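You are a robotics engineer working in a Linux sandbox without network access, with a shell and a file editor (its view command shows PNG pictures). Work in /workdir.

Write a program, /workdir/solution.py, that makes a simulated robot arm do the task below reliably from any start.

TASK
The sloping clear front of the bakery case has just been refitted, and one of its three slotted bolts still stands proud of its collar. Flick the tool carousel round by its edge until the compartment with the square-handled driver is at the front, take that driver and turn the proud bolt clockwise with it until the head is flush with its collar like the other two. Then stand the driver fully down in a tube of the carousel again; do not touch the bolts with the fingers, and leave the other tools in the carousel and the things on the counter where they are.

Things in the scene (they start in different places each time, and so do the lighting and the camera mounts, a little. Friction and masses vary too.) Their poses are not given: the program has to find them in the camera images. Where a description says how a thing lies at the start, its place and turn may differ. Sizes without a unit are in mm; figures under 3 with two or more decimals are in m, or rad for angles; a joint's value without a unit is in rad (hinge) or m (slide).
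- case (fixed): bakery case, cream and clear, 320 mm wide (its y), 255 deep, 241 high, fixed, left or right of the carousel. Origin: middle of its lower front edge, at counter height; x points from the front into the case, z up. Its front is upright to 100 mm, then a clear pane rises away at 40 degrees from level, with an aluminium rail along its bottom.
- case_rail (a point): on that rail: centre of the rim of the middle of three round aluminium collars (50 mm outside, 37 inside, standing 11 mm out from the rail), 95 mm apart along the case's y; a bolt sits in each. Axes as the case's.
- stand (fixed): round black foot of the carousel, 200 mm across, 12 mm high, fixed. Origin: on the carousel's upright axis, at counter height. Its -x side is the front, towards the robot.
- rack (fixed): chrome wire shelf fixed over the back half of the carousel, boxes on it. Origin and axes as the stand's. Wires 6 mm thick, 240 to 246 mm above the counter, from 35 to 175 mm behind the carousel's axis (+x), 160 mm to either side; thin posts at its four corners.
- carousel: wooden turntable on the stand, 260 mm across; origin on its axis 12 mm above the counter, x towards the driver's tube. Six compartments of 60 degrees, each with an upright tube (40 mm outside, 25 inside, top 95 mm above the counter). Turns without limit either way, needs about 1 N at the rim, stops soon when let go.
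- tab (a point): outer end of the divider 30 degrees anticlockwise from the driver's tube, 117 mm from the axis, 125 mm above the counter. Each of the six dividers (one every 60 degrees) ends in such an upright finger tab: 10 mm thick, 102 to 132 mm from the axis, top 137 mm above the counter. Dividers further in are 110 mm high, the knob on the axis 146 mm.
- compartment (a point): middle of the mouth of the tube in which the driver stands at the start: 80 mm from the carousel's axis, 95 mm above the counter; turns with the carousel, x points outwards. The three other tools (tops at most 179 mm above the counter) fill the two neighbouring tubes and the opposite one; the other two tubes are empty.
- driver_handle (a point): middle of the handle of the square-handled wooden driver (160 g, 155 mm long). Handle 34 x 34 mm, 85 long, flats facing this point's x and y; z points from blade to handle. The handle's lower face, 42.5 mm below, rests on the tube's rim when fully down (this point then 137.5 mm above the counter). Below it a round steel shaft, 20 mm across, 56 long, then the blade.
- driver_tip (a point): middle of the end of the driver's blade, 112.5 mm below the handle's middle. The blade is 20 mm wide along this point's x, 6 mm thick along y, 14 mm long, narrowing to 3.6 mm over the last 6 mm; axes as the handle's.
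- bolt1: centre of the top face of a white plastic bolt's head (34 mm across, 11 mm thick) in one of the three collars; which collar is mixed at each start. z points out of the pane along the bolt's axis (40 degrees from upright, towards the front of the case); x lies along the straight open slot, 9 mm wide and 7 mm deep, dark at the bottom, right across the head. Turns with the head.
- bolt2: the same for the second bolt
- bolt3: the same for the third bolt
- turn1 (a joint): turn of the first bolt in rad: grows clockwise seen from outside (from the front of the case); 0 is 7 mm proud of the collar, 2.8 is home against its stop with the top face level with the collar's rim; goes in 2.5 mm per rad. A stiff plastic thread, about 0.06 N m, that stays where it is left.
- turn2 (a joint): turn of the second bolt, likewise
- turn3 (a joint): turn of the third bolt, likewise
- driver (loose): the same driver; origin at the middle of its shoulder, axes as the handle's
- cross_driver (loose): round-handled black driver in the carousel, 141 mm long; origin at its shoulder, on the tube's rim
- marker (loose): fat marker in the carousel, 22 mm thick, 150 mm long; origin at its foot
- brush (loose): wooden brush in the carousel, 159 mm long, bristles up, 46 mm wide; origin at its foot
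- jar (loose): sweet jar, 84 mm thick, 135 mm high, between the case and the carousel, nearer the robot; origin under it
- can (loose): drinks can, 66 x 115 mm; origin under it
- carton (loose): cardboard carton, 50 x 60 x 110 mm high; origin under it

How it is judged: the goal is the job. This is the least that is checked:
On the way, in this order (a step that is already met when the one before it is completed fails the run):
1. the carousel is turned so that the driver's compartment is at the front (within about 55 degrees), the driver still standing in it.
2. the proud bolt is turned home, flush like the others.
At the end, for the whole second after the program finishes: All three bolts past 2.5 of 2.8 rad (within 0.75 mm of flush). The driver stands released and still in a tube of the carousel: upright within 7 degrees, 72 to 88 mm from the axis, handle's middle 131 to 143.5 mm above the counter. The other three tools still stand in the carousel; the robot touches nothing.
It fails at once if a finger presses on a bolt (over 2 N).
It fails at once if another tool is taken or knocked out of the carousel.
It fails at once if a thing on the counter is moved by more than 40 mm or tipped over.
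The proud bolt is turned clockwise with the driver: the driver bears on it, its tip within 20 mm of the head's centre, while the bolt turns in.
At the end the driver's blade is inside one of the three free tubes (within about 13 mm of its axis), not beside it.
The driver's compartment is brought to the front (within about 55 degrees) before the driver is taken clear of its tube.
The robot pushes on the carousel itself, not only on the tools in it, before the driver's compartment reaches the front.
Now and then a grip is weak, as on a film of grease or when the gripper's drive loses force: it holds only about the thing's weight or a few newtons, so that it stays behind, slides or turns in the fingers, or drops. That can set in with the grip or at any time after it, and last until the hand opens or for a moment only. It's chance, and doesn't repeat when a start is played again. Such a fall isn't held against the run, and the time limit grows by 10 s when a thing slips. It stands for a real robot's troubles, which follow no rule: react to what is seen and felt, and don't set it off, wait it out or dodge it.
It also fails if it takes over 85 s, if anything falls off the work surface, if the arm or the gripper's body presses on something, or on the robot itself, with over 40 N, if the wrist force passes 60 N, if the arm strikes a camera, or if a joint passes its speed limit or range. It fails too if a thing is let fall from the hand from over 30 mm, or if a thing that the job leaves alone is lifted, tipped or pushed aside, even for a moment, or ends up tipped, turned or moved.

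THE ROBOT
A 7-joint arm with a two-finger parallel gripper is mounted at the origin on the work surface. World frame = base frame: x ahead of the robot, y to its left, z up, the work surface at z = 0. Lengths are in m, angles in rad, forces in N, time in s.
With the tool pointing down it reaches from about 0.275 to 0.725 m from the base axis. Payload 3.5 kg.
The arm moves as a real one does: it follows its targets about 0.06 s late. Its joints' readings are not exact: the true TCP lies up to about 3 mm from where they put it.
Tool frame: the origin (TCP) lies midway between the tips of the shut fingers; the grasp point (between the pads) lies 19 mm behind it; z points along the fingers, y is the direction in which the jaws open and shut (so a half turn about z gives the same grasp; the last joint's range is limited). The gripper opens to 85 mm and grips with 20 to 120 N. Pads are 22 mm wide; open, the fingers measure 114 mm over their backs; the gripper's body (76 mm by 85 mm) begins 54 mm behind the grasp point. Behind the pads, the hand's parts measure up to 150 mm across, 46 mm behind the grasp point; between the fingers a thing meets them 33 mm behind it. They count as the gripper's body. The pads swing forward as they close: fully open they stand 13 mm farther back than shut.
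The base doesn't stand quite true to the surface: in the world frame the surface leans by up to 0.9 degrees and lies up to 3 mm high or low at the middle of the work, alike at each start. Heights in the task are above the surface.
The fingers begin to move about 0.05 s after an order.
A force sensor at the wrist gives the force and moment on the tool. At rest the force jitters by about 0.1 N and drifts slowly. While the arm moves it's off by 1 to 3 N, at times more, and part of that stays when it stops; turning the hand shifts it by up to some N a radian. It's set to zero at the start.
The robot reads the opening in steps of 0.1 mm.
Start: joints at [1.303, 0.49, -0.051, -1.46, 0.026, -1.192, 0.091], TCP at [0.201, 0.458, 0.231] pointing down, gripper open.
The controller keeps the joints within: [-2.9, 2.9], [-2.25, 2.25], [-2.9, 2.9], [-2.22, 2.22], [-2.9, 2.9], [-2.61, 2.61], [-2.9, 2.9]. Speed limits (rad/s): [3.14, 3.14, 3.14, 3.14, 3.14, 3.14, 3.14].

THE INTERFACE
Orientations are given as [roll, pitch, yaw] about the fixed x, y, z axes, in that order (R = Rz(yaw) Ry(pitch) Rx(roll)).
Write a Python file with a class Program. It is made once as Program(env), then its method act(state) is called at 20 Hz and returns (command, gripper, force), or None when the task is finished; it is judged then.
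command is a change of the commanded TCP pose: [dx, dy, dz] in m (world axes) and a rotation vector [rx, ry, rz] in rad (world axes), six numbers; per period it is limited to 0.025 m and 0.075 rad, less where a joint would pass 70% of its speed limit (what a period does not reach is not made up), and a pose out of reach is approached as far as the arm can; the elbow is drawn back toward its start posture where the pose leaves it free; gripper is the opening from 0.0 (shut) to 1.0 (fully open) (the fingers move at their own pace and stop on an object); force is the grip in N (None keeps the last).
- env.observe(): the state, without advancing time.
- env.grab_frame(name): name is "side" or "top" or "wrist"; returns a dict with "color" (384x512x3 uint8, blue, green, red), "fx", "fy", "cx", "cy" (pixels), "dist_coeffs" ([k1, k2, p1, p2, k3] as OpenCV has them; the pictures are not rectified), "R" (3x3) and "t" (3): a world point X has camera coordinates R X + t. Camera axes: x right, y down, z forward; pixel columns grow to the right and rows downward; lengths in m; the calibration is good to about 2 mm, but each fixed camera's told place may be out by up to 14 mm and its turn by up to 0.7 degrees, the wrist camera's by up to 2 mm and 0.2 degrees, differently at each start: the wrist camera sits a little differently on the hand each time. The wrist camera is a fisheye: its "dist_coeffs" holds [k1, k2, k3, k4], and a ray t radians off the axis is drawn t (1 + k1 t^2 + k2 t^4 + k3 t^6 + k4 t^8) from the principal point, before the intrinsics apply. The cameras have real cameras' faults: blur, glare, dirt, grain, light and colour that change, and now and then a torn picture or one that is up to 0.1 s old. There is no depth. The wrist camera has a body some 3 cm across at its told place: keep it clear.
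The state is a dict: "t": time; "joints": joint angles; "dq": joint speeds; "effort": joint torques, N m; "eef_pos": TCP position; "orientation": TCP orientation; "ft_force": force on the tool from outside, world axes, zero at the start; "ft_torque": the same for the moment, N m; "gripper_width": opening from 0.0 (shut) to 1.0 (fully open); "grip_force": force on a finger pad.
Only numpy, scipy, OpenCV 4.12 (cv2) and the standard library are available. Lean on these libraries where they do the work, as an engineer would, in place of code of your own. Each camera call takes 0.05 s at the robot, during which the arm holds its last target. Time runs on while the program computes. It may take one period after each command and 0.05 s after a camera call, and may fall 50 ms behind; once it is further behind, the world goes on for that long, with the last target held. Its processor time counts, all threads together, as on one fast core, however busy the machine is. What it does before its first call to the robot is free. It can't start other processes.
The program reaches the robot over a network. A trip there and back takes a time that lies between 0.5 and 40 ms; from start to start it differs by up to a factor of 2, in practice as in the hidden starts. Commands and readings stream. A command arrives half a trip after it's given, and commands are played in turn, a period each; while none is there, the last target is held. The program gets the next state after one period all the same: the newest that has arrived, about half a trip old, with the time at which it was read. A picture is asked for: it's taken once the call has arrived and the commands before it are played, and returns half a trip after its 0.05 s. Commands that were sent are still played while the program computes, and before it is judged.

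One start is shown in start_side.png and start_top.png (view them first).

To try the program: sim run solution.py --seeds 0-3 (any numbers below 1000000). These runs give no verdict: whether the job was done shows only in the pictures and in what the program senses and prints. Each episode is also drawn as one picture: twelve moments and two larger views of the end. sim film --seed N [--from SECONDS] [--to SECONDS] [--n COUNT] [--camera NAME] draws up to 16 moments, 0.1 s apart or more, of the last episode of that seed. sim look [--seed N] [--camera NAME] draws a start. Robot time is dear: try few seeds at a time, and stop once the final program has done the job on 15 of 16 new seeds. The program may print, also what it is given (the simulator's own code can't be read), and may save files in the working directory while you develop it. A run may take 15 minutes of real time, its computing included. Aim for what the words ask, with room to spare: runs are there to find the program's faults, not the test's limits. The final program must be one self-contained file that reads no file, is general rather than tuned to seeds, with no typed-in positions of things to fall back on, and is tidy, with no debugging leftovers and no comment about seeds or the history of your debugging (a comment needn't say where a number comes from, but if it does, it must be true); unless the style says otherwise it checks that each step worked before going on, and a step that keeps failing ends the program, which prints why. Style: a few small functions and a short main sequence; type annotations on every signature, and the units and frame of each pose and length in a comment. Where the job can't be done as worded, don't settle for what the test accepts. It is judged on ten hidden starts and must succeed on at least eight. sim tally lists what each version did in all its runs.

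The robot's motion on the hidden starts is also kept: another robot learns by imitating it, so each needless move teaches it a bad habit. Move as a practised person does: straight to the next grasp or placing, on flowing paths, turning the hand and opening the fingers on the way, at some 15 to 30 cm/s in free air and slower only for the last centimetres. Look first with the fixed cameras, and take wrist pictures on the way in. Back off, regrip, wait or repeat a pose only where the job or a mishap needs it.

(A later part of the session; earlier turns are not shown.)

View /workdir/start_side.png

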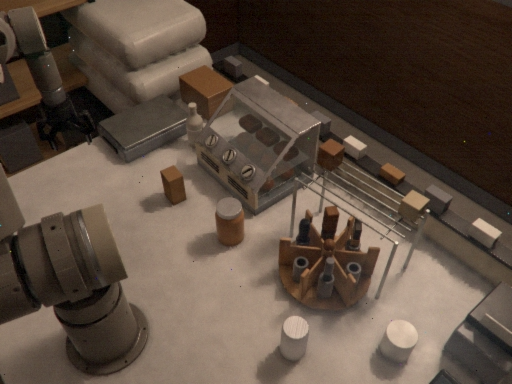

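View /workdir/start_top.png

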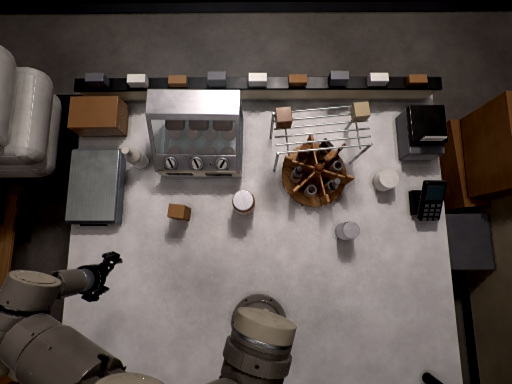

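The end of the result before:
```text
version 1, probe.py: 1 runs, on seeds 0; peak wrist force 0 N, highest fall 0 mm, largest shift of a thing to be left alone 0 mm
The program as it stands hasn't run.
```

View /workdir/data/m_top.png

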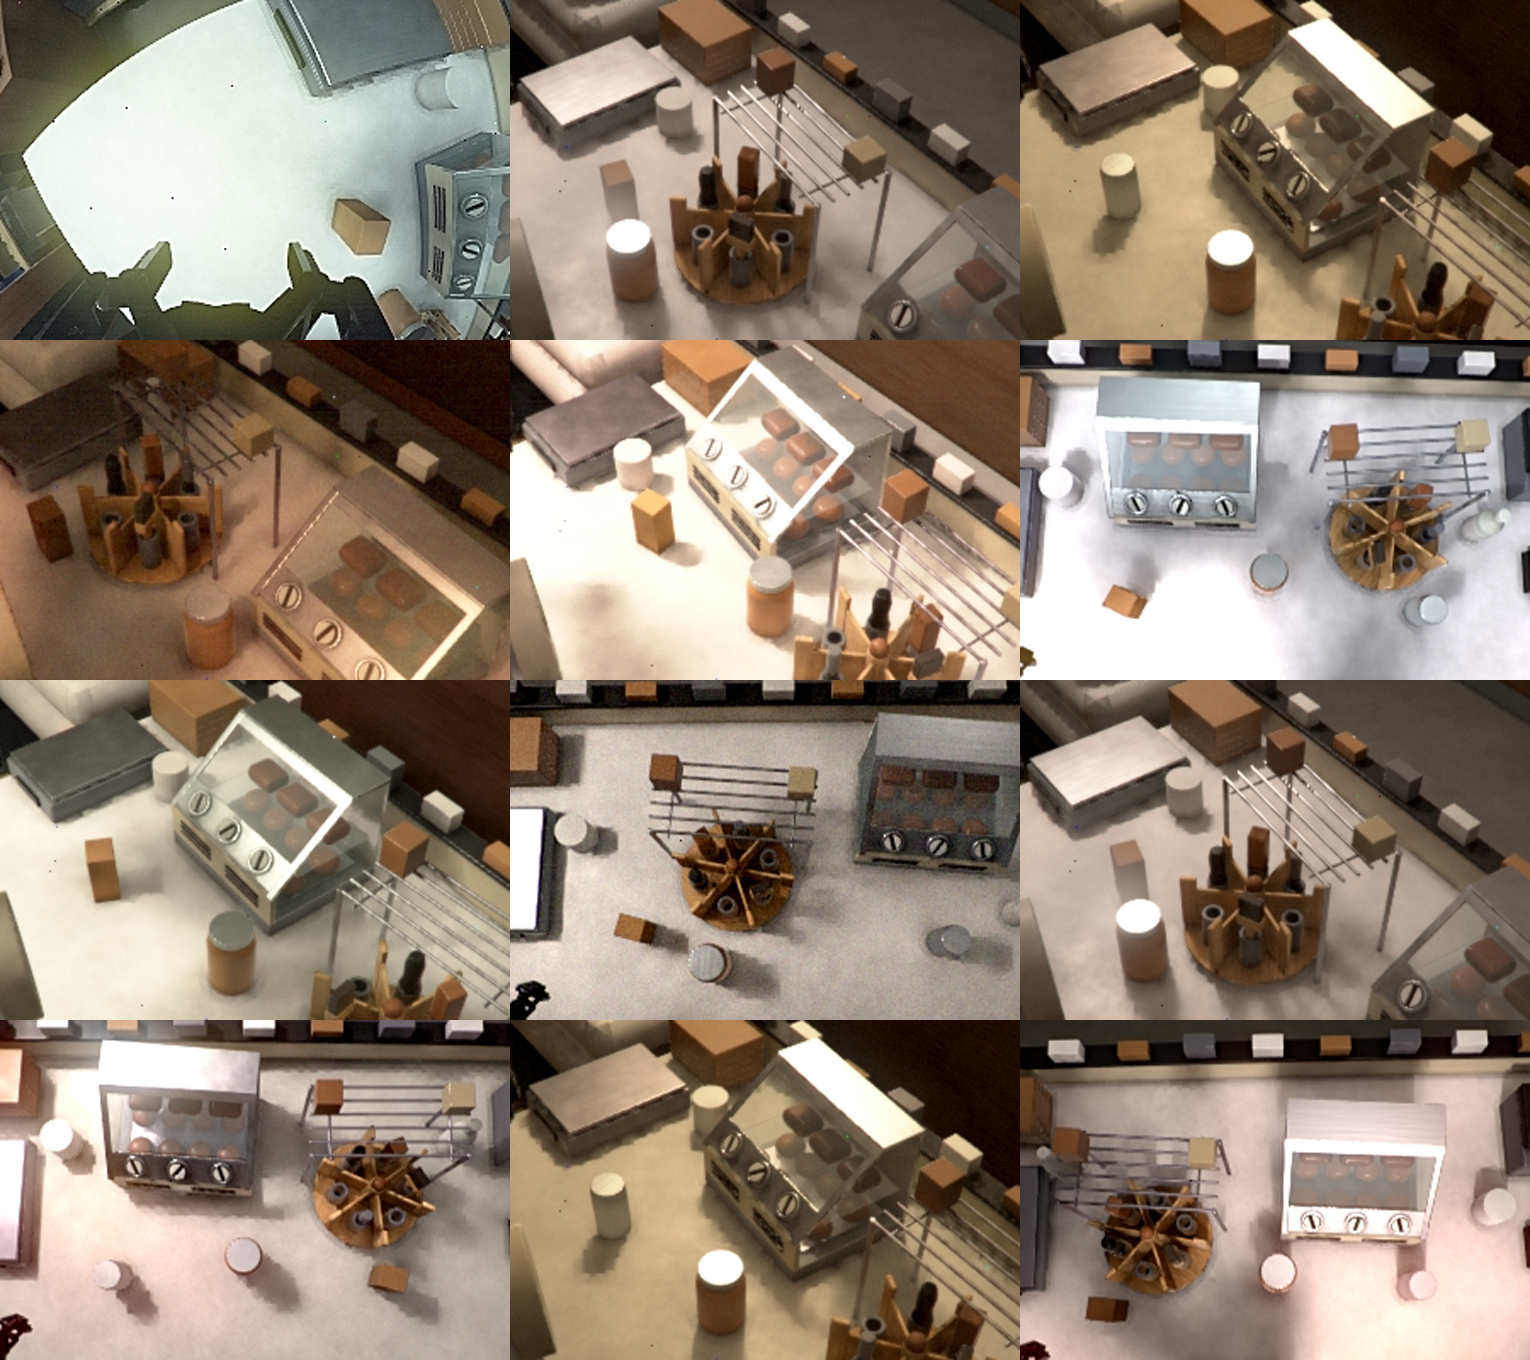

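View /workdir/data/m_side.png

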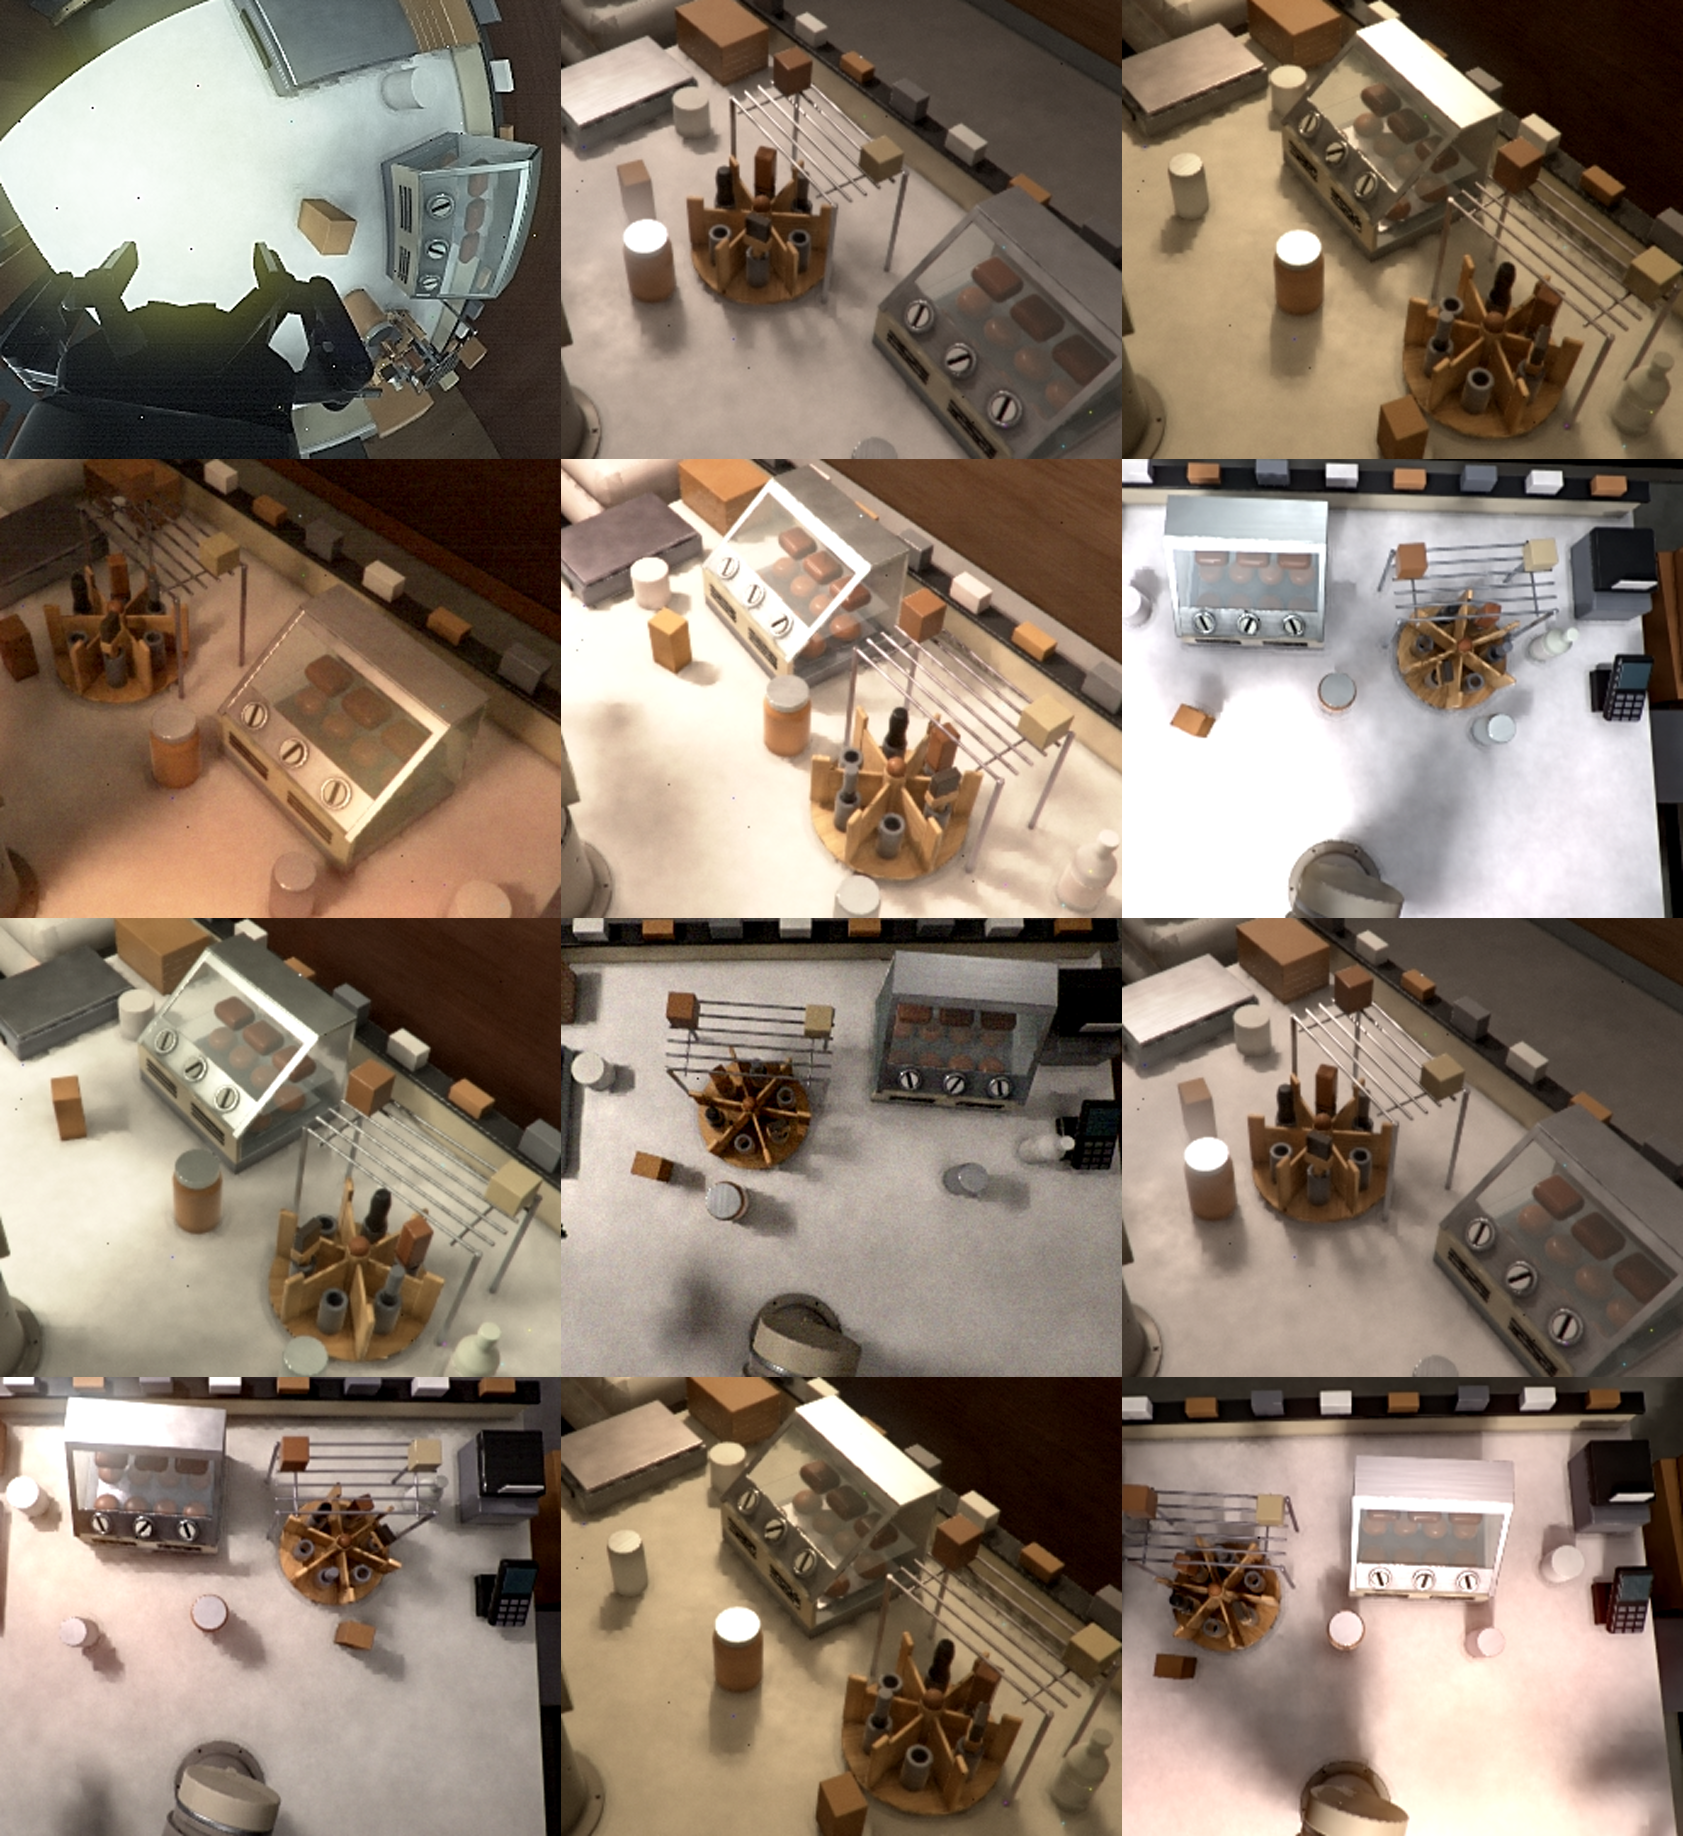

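```bash
cd /workdir; rm data/look_*; python3 -c "
import cv2,numpy as np
for c,o,(y0,y1,x0,x1) in (('top',0,(80,260,130,400)),('side',1,(70,340,130,460))):
  ims=[cv2.resize(cv2.imread(f'pics/look_{4+2*s+o}.png')[y0:y1,x0:x1],None,fx=2.2-o*.5,fy=2.2-o*.5,interpolation=cv2.INTER_CUBIC) for s in range(1,13)]
  cv2.imwrite(f'data/m_{c}.png',np.vstack([np.hstack(ims[i:i+3]) for i in range(0,12,3)]))
"
```

View /workdir/data/m_top.png

View /workdir/data/m_side.png

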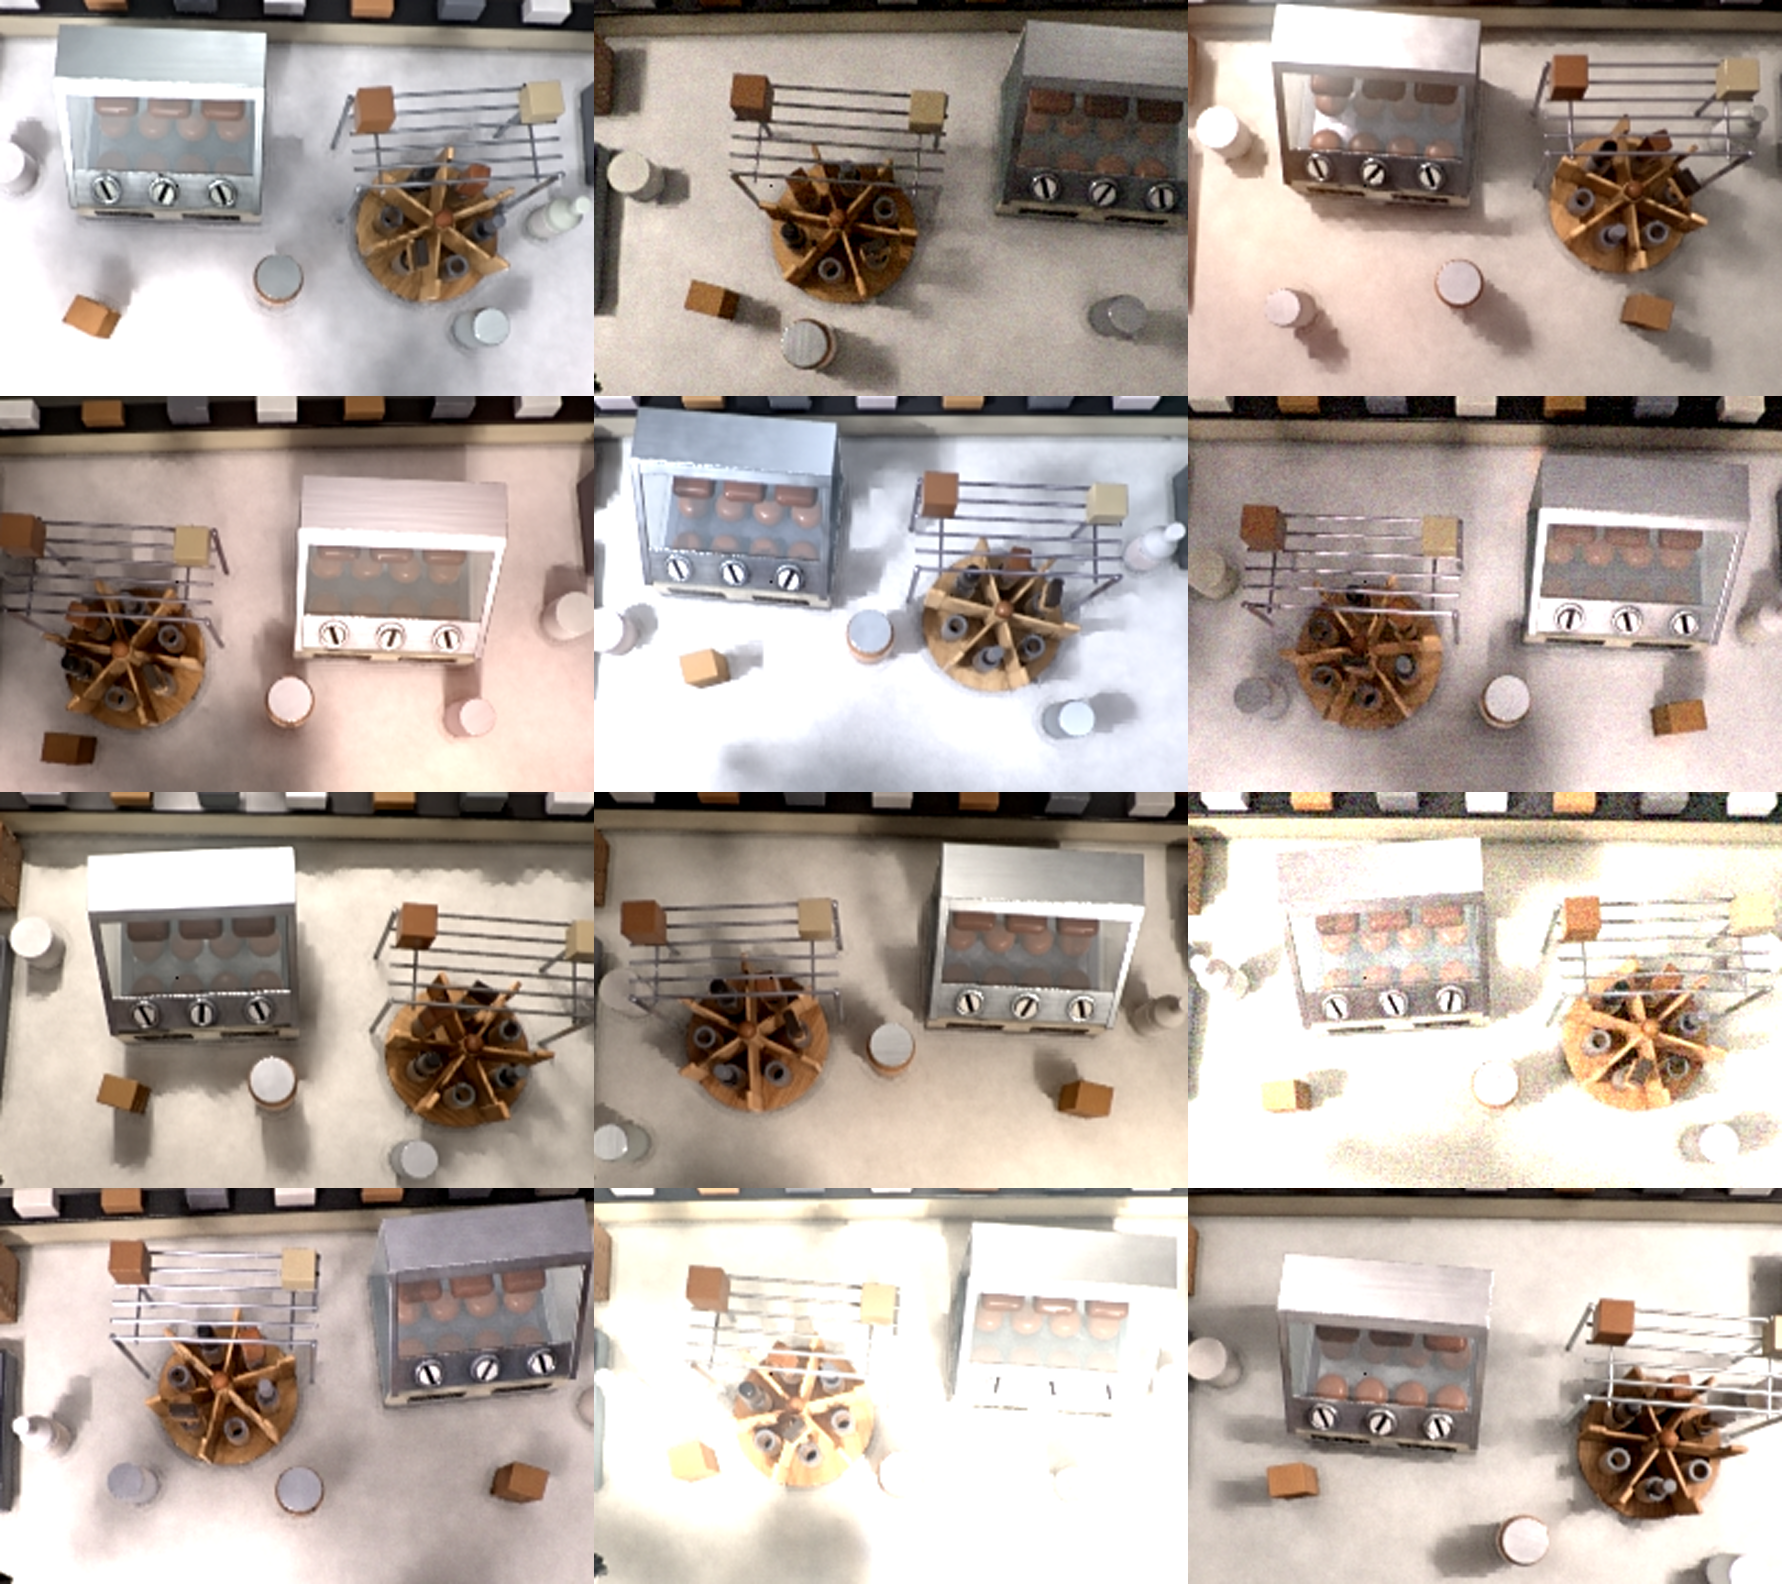

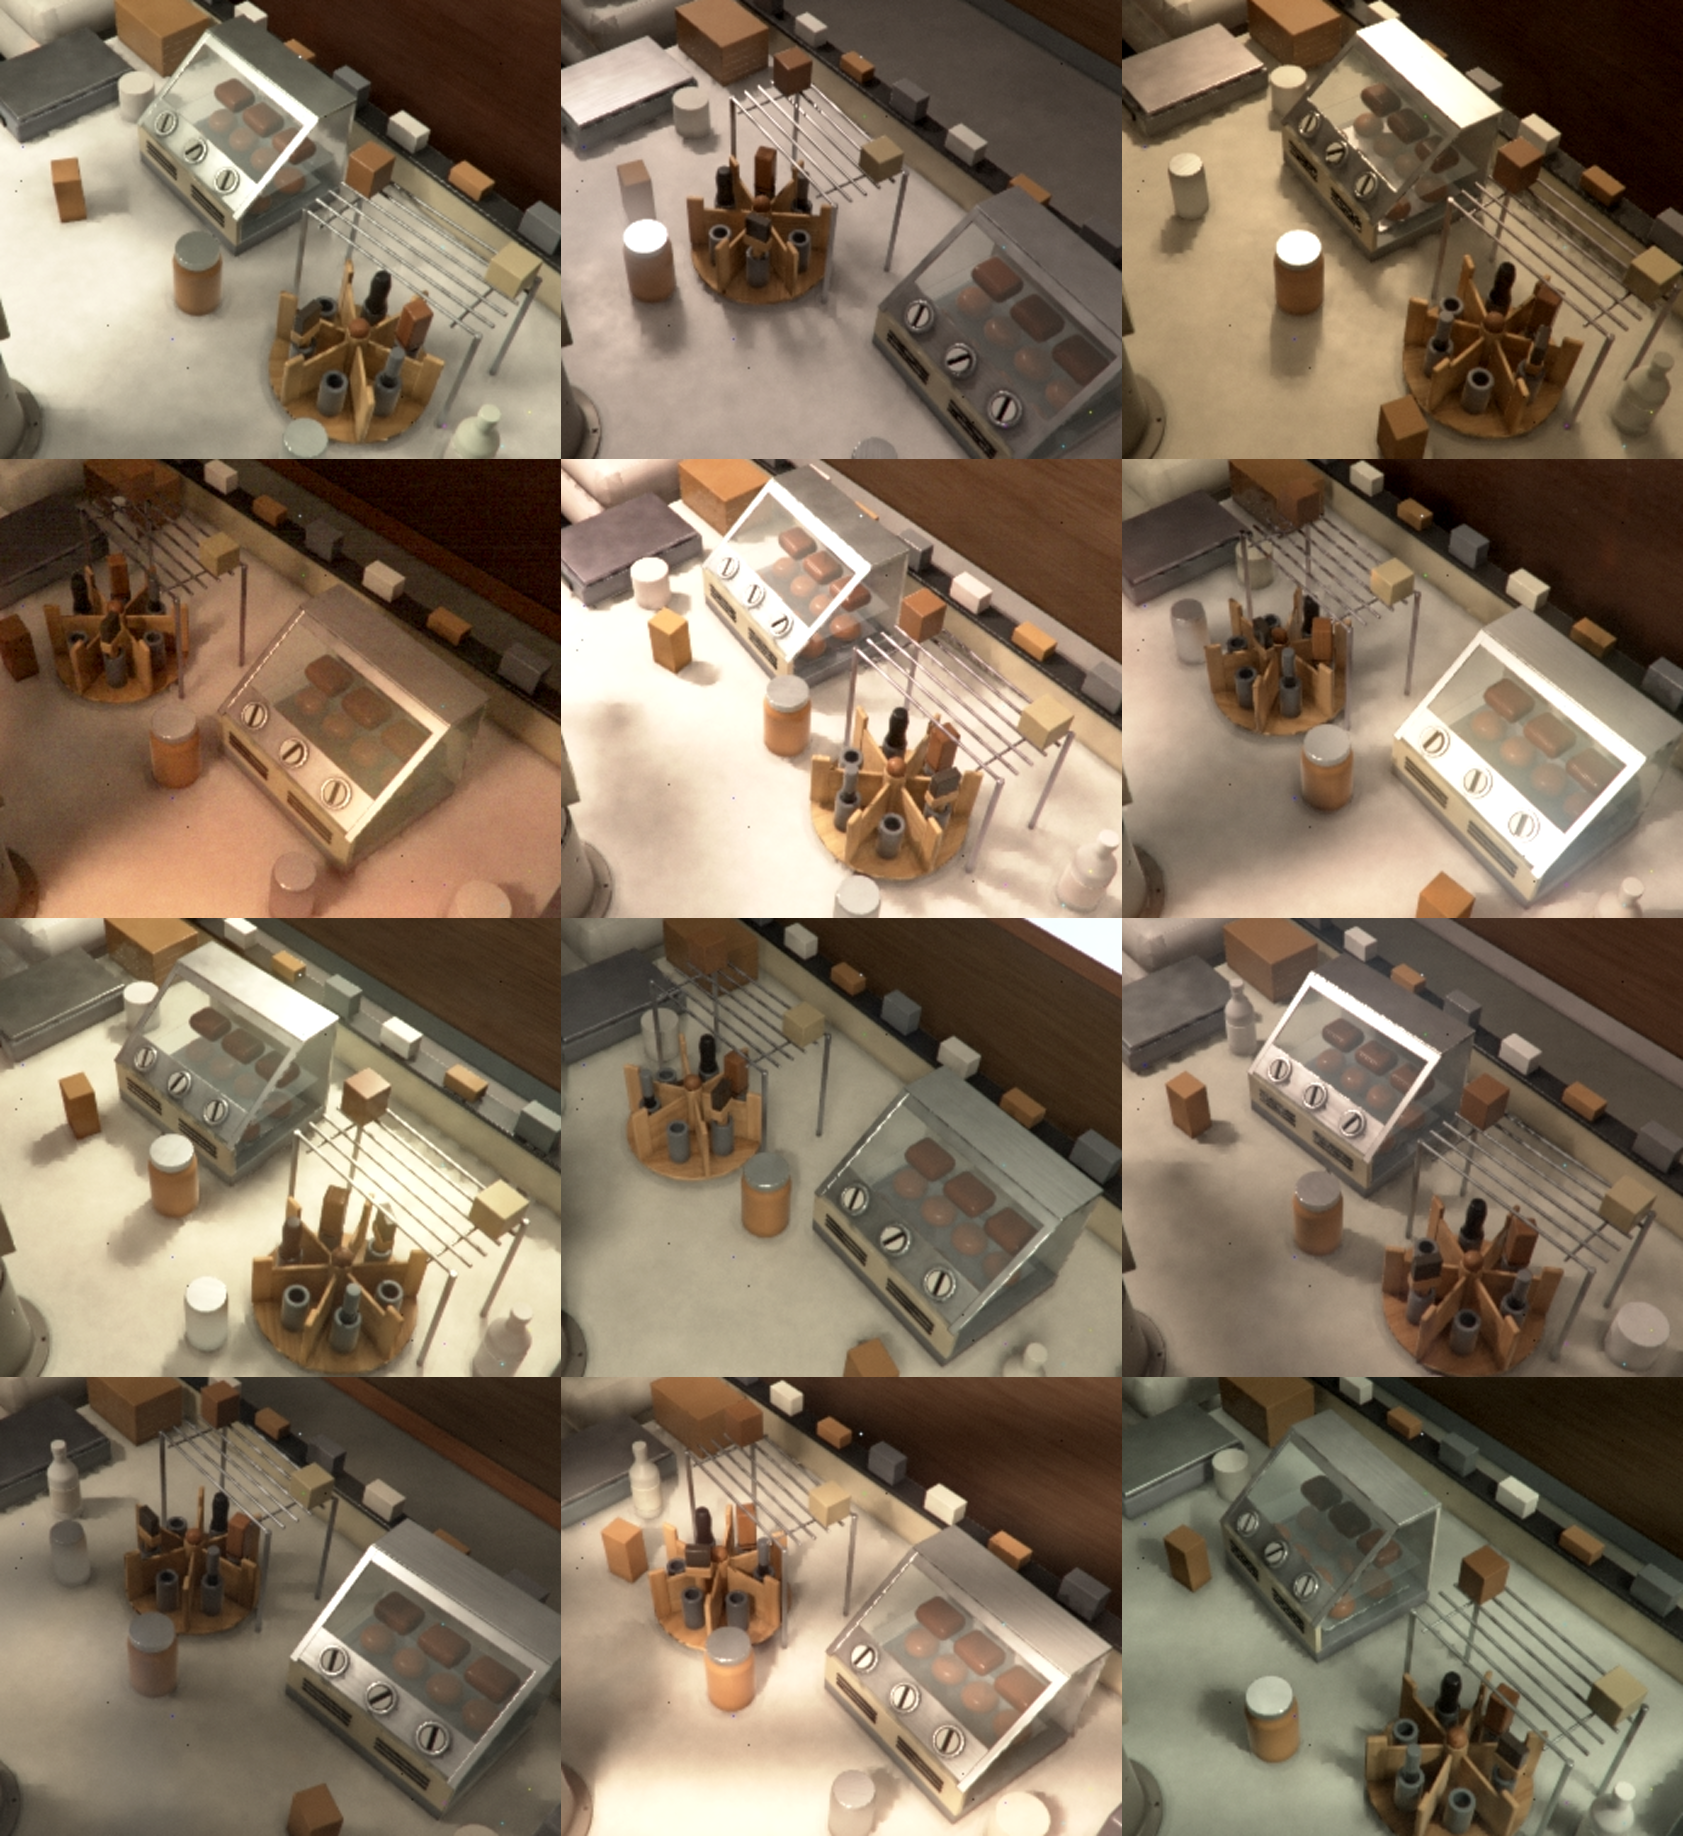

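```bash
cd /workdir; for s in $(seq 1 12); do cp pics/look_$((4+2*s)).png data/top_$s.png; cp pics/look_$((5+2*s)).png data/side_$s.png; done
for s in $(seq 13 40); do for c in top side; do f=$(sim look --seed $s --camera $c | awk '{print $2}'); cp $f data/${c}_$s.png; done; done
cat > vis.py <<'E'
import numpy as np, cv2
from scipy import ndimage
def project(f,X):
    c=X@f['R'].T+f['t']; k=f['dist_coeffs']
    if len(k)==4:
        r=np.hypot(c[...,0],c[...,1])+1e-12; t=np.arctan2(r,c[...,2]); t2=t*t
        s=t*(1+t2*(k[0]+t2*(k[1]+t2*(k[2]+t2*k[3]))))/r
        x,y=c[...,0]*s,c[...,1]*s
    else:
        a,b=c[...,0]/c[...,2],c[...,1]/c[...,2]; r2=a*a+b*b
        s=1+r2*(k[0]+r2*(k[1]+r2*k[4]))
        x=a*s+2*k[2]*a*b+k[3]*(r2+2*a*a); y=b*s+k[2]*(r2+2*b*b)+2*k[3]*a*b
    return np.stack([f['fx']*x+f['cx'],f['fy']*y+f['cy']],-1).astype(np.float32)
def sample(f,img,X):
    return cv2.remap(img,project(f,X),None,cv2.INTER_LINEAR,borderMode=cv2.BORDER_REPLICATE)
def grid(z,step,x=(0.25,0.75),y=(-0.5,0.5)):
    a,b=np.meshgrid(np.arange(*x,step),np.arange(*y,step),indexing='ij')
    return np.stack([a,b,np.full_like(a,z)],-1)
def woodness(f):
    im=cv2.GaussianBlur(f['color'].astype(np.float32),(0,0),0.7)+8
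    w=np.log(im[...,2]/im[...,0])
    return w
def coarse_carousel(f):
    G=grid(0.04,0.005,(0.15,0.8),(-0.6,0.6)); w=sample(f,woodness(f),G)
    w=np.clip((w-np.median(w))/0.25,0,1)
    r=np.hypot(*np.mgrid[-32:33,-32:33])*0.005
    k=(r<0.13)/(r<0.13).sum()-((r>0.135)&(r<0.16))/((r>0.135)&(r<0.16)).sum()
    s=cv2.filter2D(w,-1,k.astype(np.float32)); s[np.hypot(G[...,0],G[...,1])>0.75]=-1
    i=np.unravel_index(s.argmax(),s.shape); return G[i],s[i]
def coarse_case(f):
    st=0.003
    G=grid(0.13,st); g=sample(f,f['color'].astype(np.float32).mean(2),G)
    u,v=np.mgrid[-7:8,-7:8]*st; u=u/0.87
    best=None
    r=np.hypot(u,v)
    R=[]
    for a in np.arange(0,np.pi,np.pi/12):
        d=np.abs(u*np.sin(a)+v*np.cos(a))
        T=1-np.clip((0.0045-d)/st+.5,0,1)*np.clip((0.016-r)/st+.5,0,1)-0.3*np.clip((r-0.017)/st,0,1)
        R.append(cv2.matchTemplate(cv2.copyMakeBorder(g,7,7,7,7,cv2.BORDER_REPLICATE),T.astype(np.float32),cv2.TM_CCOEFF_NORMED))
    R=np.max(R,0); Rd=cv2.dilate(R,np.ones((3,3)))
    out=[]
    for yaw in np.radians(np.arange(-20,21,2)):
        d=np.array([-np.sin(yaw),np.cos(yaw)])*0.095/st
        S=R+sum(cv2.warpAffine(Rd,np.array([[1,0,s*d[1]],[0,1,s*d[0]]]),R.shape[::-1]) for s in(-1,1))
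        i=np.unravel_index(S.argmax(),S.shape); out.append((S[i]/3,G[i],yaw,S))
    s,p,yaw,S=max(out,key=lambda o:o[0])
    Sm=np.max([o[3] for o in out],0)/3
    return p,yaw,s,Sm[np.hypot(*(G-p)[...,:2].transpose(2,0,1))>0.03].max()
E
cat > t1.py <<'E'
from vis import *
import pickle,time
d=pickle.load(open('data/p0.pkl','rb')); f=d['top']; ims=[]
for s in range(1,41):
    f['color']=cv2.imread(f'data/top_{s}.png'); t=time.time()
    c,sc=coarse_carousel(f); p,yaw,s2,s3=coarse_case(f)
    print(s,c[:2].round(3),round(sc,2),p[:2].round(3),round(np.degrees(yaw)),round(s2,2),round(s3,2),round(time.time()-t,3))
    im=f['color'].copy()
    for q in (c,p): cv2.circle(im,tuple(project(f,q).astype(int)),3,(0,255,0),-1)
    ims.append(im[90:250,120:410])
cv2.imwrite('data/m.png',np.vstack([np.hstack(ims[i:i+5]) for i in range(0,40,5)]))
E
python3 t1.py
```

View /workdir/data/m.png

```text
1 [ 0.52 -0.25] 0.79 [0.565 0.211] 0 0.68 0.56 0.04
2 [0.52 0.07] 0.8 [0.688 0.145] 14 0.68 0.68 0.028
3 [ 0.57 -0.26] 0.78 [ 0.7   -0.296] -20 0.63 0.59 0.027
4 [0.465 0.275] 0.79 [ 0.484 -0.17 ] -2 0.76 0.64 0.027
5 [ 0.535 -0.2  ] 0.77 [ 0.685 -0.293] -20 0.7 0.68 0.027
6 [0.465 0.19 ] 0.8 [ 0.511 -0.251] 0 0.77 0.63 0.029
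7 [ 0.46 -0.3 ] 0.81 [ 0.652 -0.356] 14 0.7 0.67 0.026
8 [0.485 0.225] 0.78 [ 0.529 -0.239] -2 0.7 0.65 0.026
9 [ 0.49  -0.285] 0.66 [ 0.646 -0.245] 20 0.73 0.72 0.029
10 [0.56 0.11] 0.81 [ 0.586 -0.332] 6 0.63 0.55 0.027
11 [0.53 0.14] 0.61 [ 0.556 -0.284] -4 0.76 0.69 0.027
12 [ 0.47  -0.305] 0.77 [0.496 0.157] -4 0.64 0.58 0.029
13 [ 0.57 -0.21] 0.8 [0.625 0.229] -4 0.63 0.6 0.027
14 [ 0.55 -0.22] 0.74 [ 0.679 -0.17 ] 4 0.64 0.62 0.026
15 [0.505 0.185] 0.84 [0.634 0.268] 16 0.68 0.67 0.029
16 [ 0.5  -0.36] 0.75 [0.526 0.1  ] 4 0.68 0.52 0.027
17 [0.575 0.21 ] 0.82 [ 0.559 -0.224] 0 0.68 0.57 0.027
18 [ 0.525 -0.305] 0.67 [0.511 0.136] 0 0.72 0.54 0.028
19 [ 0.505 -0.2  ] 0.8 [0.535 0.244] 0 0.65 0.6 0.027
20 [ 0.535 -0.255] 0.76 [0.565 0.19 ] 4 0.72 0.53 0.029
21 [0.485 0.15 ] 0.82 [0.661 0.067] -4 0.64 0.64 0.027
22 [ 0.575 -0.115] 0.81 [ 0.715 -0.191] 0 0.68 0.66 0.029
23 [0.46 0.25] 0.8 [ 0.484 -0.188] -4 0.68 0.68 0.027
24 [ 0.51  -0.255] 0.69 [ 0.697 -0.305] 20 0.69 0.65 0.029
25 [0.55  0.085] 0.81 [0.682 0.172] 20 0.68 0.67 0.029
26 [0.51 0.28] 0.83 [ 0.547 -0.152] -6 0.75 0.67 0.03
27 [ 0.605 -0.21 ] 0.75 [0.631 0.208] -4 0.58 0.55 0.028
28 [0.48 0.14] 0.77 [0.67  0.142] -4 0.68 0.66 0.03
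29 [0.485 0.26 ] 0.71 [0.649 0.223] -20 0.7 0.69 0.027
30 [0.535 0.12 ] 0.77 [0.667 0.196] 20 0.67 0.64 0.029
31 [ 0.515 -0.25 ] 0.79 [0.547 0.196] 0 0.7 0.5 0.028
32 [ 0.59  -0.195] 0.72 [0.592 0.241] 2 0.74 0.59 0.03
33 [ 0.55  -0.315] 0.72 [0.577 0.136] 0 0.75 0.62 0.028
34 [0.435 0.185] 0.61 [ 0.496 -0.251] 4 0.68 0.68 0.029
35 [ 0.495 -0.315] 0.71 [0.526 0.151] 6 0.77 0.54 0.026
36 [0.515 0.33 ] 0.82 [ 0.562 -0.113] 4 0.68 0.67 0.029
37 [ 0.535 -0.305] 0.68 [0.571 0.145] -4 0.71 0.59 0.027
38 [0.525 0.135] 0.82 [0.688 0.223] 20 0.71 0.68 0.031
39 [ 0.545 -0.225] 0.61 [ 0.685 -0.176] 18 0.57 0.57 0.028
40 [ 0.53  -0.235] 0.76 [ 0.694 -0.266] 14 0.72 0.68 0.029
```

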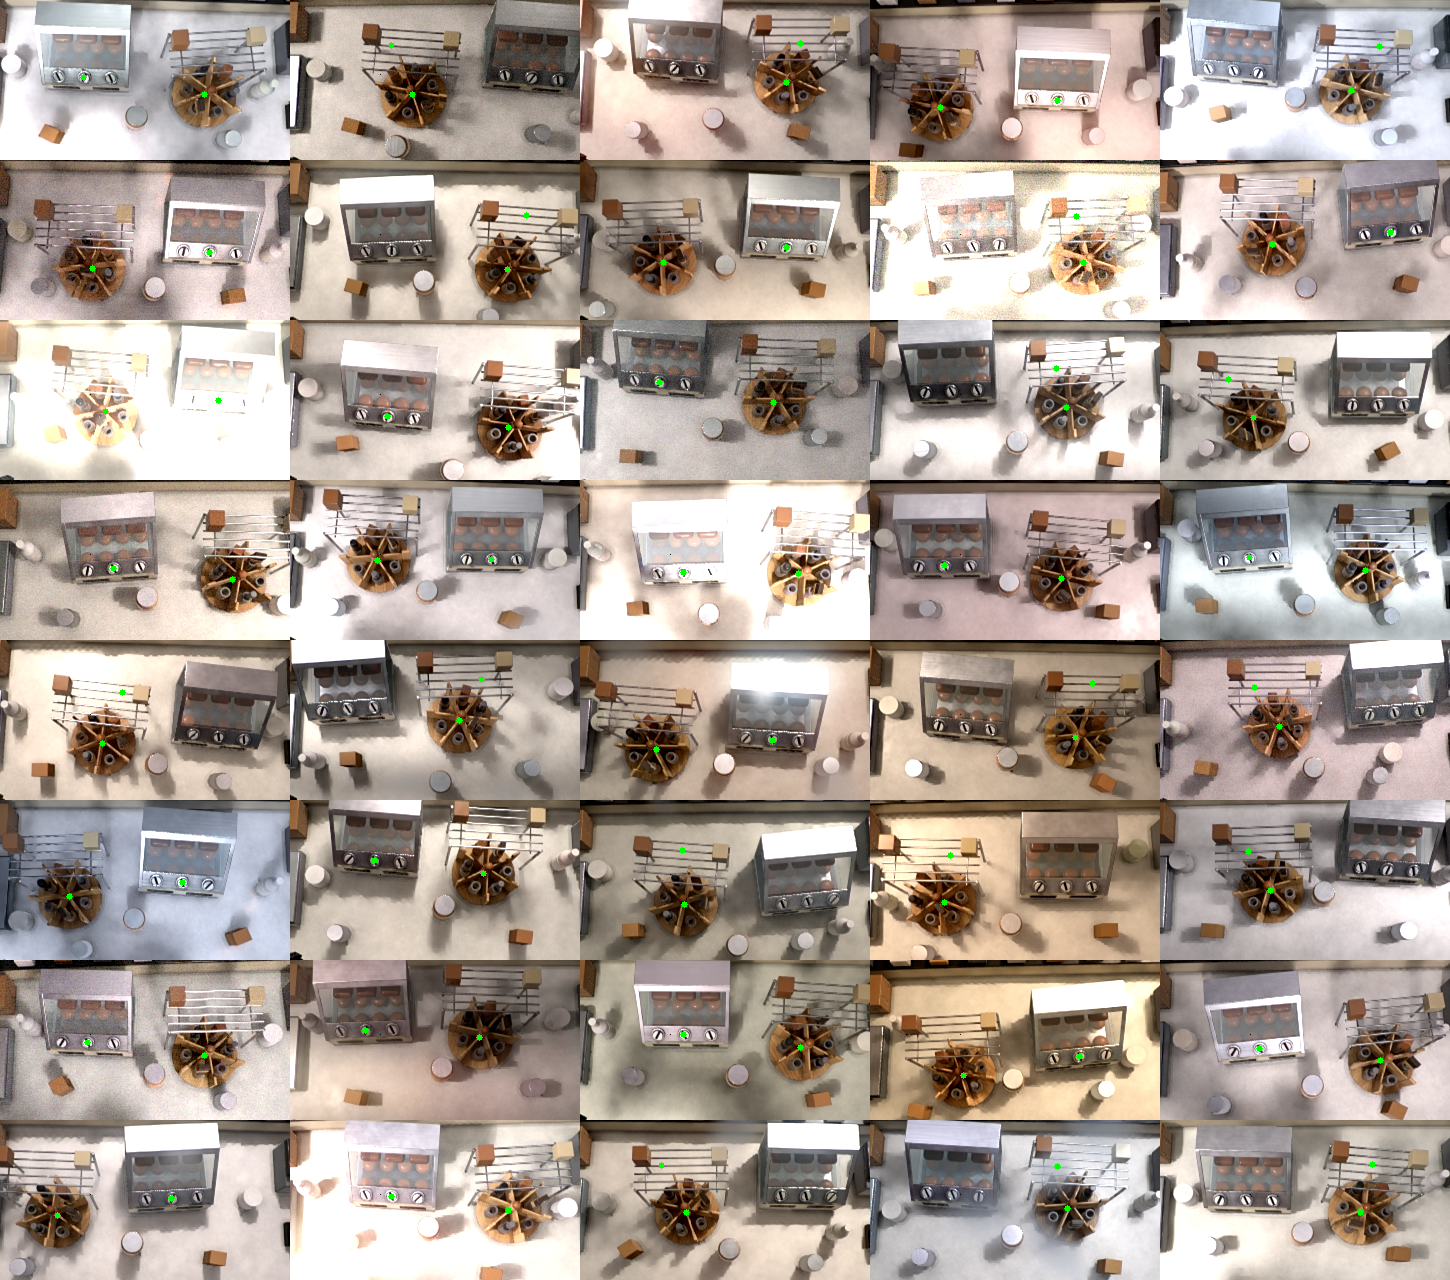

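```bash
cd /workdir; python3 - <<'E'
s=open('vis.py').read()
s=s.replace("def coarse_case(f):","def coarse_case(f,c):").replace("R=np.max(R,0);","R=np.max(R,0); R[np.abs(G[...,1]-c[1])<0.24]=0;")
s=s.replace("np.arange(0,np.pi,np.pi/12)","np.arange(0,np.pi,np.pi/12)")
open('vis.py','w').write(s)
E
sed -i 's/coarse_case(f)/coarse_case(f,c)/' t1.py; python3 t1.py | awk '{print}' | column -c 200
cat vis.py > probe2.py; cat >> probe2.py <<'E'
import pickle,os,time
from scipy.spatial.transform import Rotation as Rot
def rot(p): return Rot.from_rotvec([p[3],p[4],0])*Rot.from_euler('xz',[np.pi,p[5]])
class Program:
    def __init__(s,env):
        s.env=env; s.g=s.main(); s.log=[]; s.fr=[]; s.grip=1.0
        s.w=np.hanning(10)[1:-1]; s.w/=s.w.sum()
    def act(s,st):
        s.st=st
        r=next(s.g,None)
        s.log.append((st,s.cmd.copy(),s.grip))
        if r is None:
            k=len([x for x in os.listdir('/workdir/data') if x.startswith('q')])
            pickle.dump((s.log,s.fr),open(f'/workdir/data/q{k}.pkl','wb'))
        return r
    def snap(s,n,tag):
        f=s.env.grab_frame(n); f['tag']=tag; f['st']=s.env.observe(); s.fr.append(f); return f
    def tick(s):
        s.h=np.vstack([s.h[1:],s.goal]); c=s.w@s.h
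        d=np.r_[c[:3]-s.cmd[:3],(rot(c)*rot(s.cmd).inv()).as_rotvec()]; s.cmd=c
        return d,s.grip,40
    def move(s,p,v=0.28):
        p=np.array(p,float); d=p-s.goal; n=int(np.ceil(max(np.linalg.norm(d[:3])/v,np.linalg.norm(d[3:])/1.2)*20))
        for i in range(n):
            s.goal=s.goal+d/n; yield s.tick()
    def settle(s,n=10):
        for i in range(n): yield s.tick()
    def main(s):
        e=s.st['orientation']; R=Rot.from_euler('xyz',e); z=R.apply([0,0,1]); t=np.cross([0,0,-1],z)
        s.goal=np.r_[s.st['eef_pos'],t[:2],e[2]]; s.cmd=s.goal.copy(); s.h=np.tile(s.goal,(8,1))
        top=s.snap('top','top'); s.snap('side','side')
        c,_=coarse_carousel(top); b,yaw,_,_=coarse_case(top,c); print(c,b,yaw)
        s.grip=0
        yield from s.move([c[0]-0.15,c[1],0.23,0,0,0]); yield from s.settle()
        s.snap('wrist','c1'); s.snap('wrist','c1b')
        s.grip=0.7
        yield from s.move([c[0]-0.09,c[1]+0.0,0.21,0,0,0.0]); yield from s.settle()
        s.snap('wrist','c2')
        n=np.array([-np.sin(.698)*np.cos(yaw),-np.sin(.698)*np.sin(yaw),np.cos(.698)]); t=0.698*np.array([np.sin(yaw),-np.cos(yaw)])
        s.grip=0.4
        yield from s.move([c[0]-0.14,c[1],0.27,0,0,0])
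        yield from s.move(np.r_[b+0.16*n,t,yaw]); s.snap('wrist','mv'); yield from s.settle()
        s.snap('wrist','b1'); s.snap('top','top2'); s.snap('side','side2')
        yield from s.move(np.r_[b+0.125*n,t,yaw+1.4]); yield from s.settle()
        s.snap('wrist','b2')
E
sim run probe2.py --seeds 1-4
```

```text
seed 1: ran (9.98 s)
  peaks (forces smoothed over 0.04 s; joint_speed as a share of its limit): {'wrist_N': 6.84, 'joint_speed': 0.7}
  printed:
    [ 0.515 -0.245  0.04 ] [0.553 0.208 0.13 ] 0.0
seed 2: ran (8.73 s)
  peaks (forces smoothed over 0.04 s; joint_speed as a share of its limit): {'wrist_N': 7.33, 'joint_speed': 0.54}
  printed:
    [0.515 0.1   0.04 ] [ 0.556 -0.335  0.13 ] -0.10471975511965978
seed 3: ran (10.04 s)
  peaks (forces smoothed over 0.04 s; joint_speed as a share of its limit): {'wrist_N': 7.71, 'joint_speed': 0.7}
  printed:
    [ 0.55 -0.27  0.04] [0.577 0.163 0.13 ] -0.06981317007977318
seed 4: ran (8.39 s)
  peaks (forces smoothed over 0.04 s; joint_speed as a share of its limit): {'wrist_N': 7.14, 'joint_speed': 0.72}
  printed:
    [0.48 0.27 0.04] [ 0.484 -0.176  0.13 ] -0.06981317007977318
seed 1 drawn, picture: /workdir/pics/film_5_1.png
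seed 2 drawn, picture: /workdir/pics/film_5_2.png
seed 3 drawn, picture: /workdir/pics/film_5_3.png
seed 4 drawn, picture: /workdir/pics/film_5_4.png
4 run
bash: column: command not found
```

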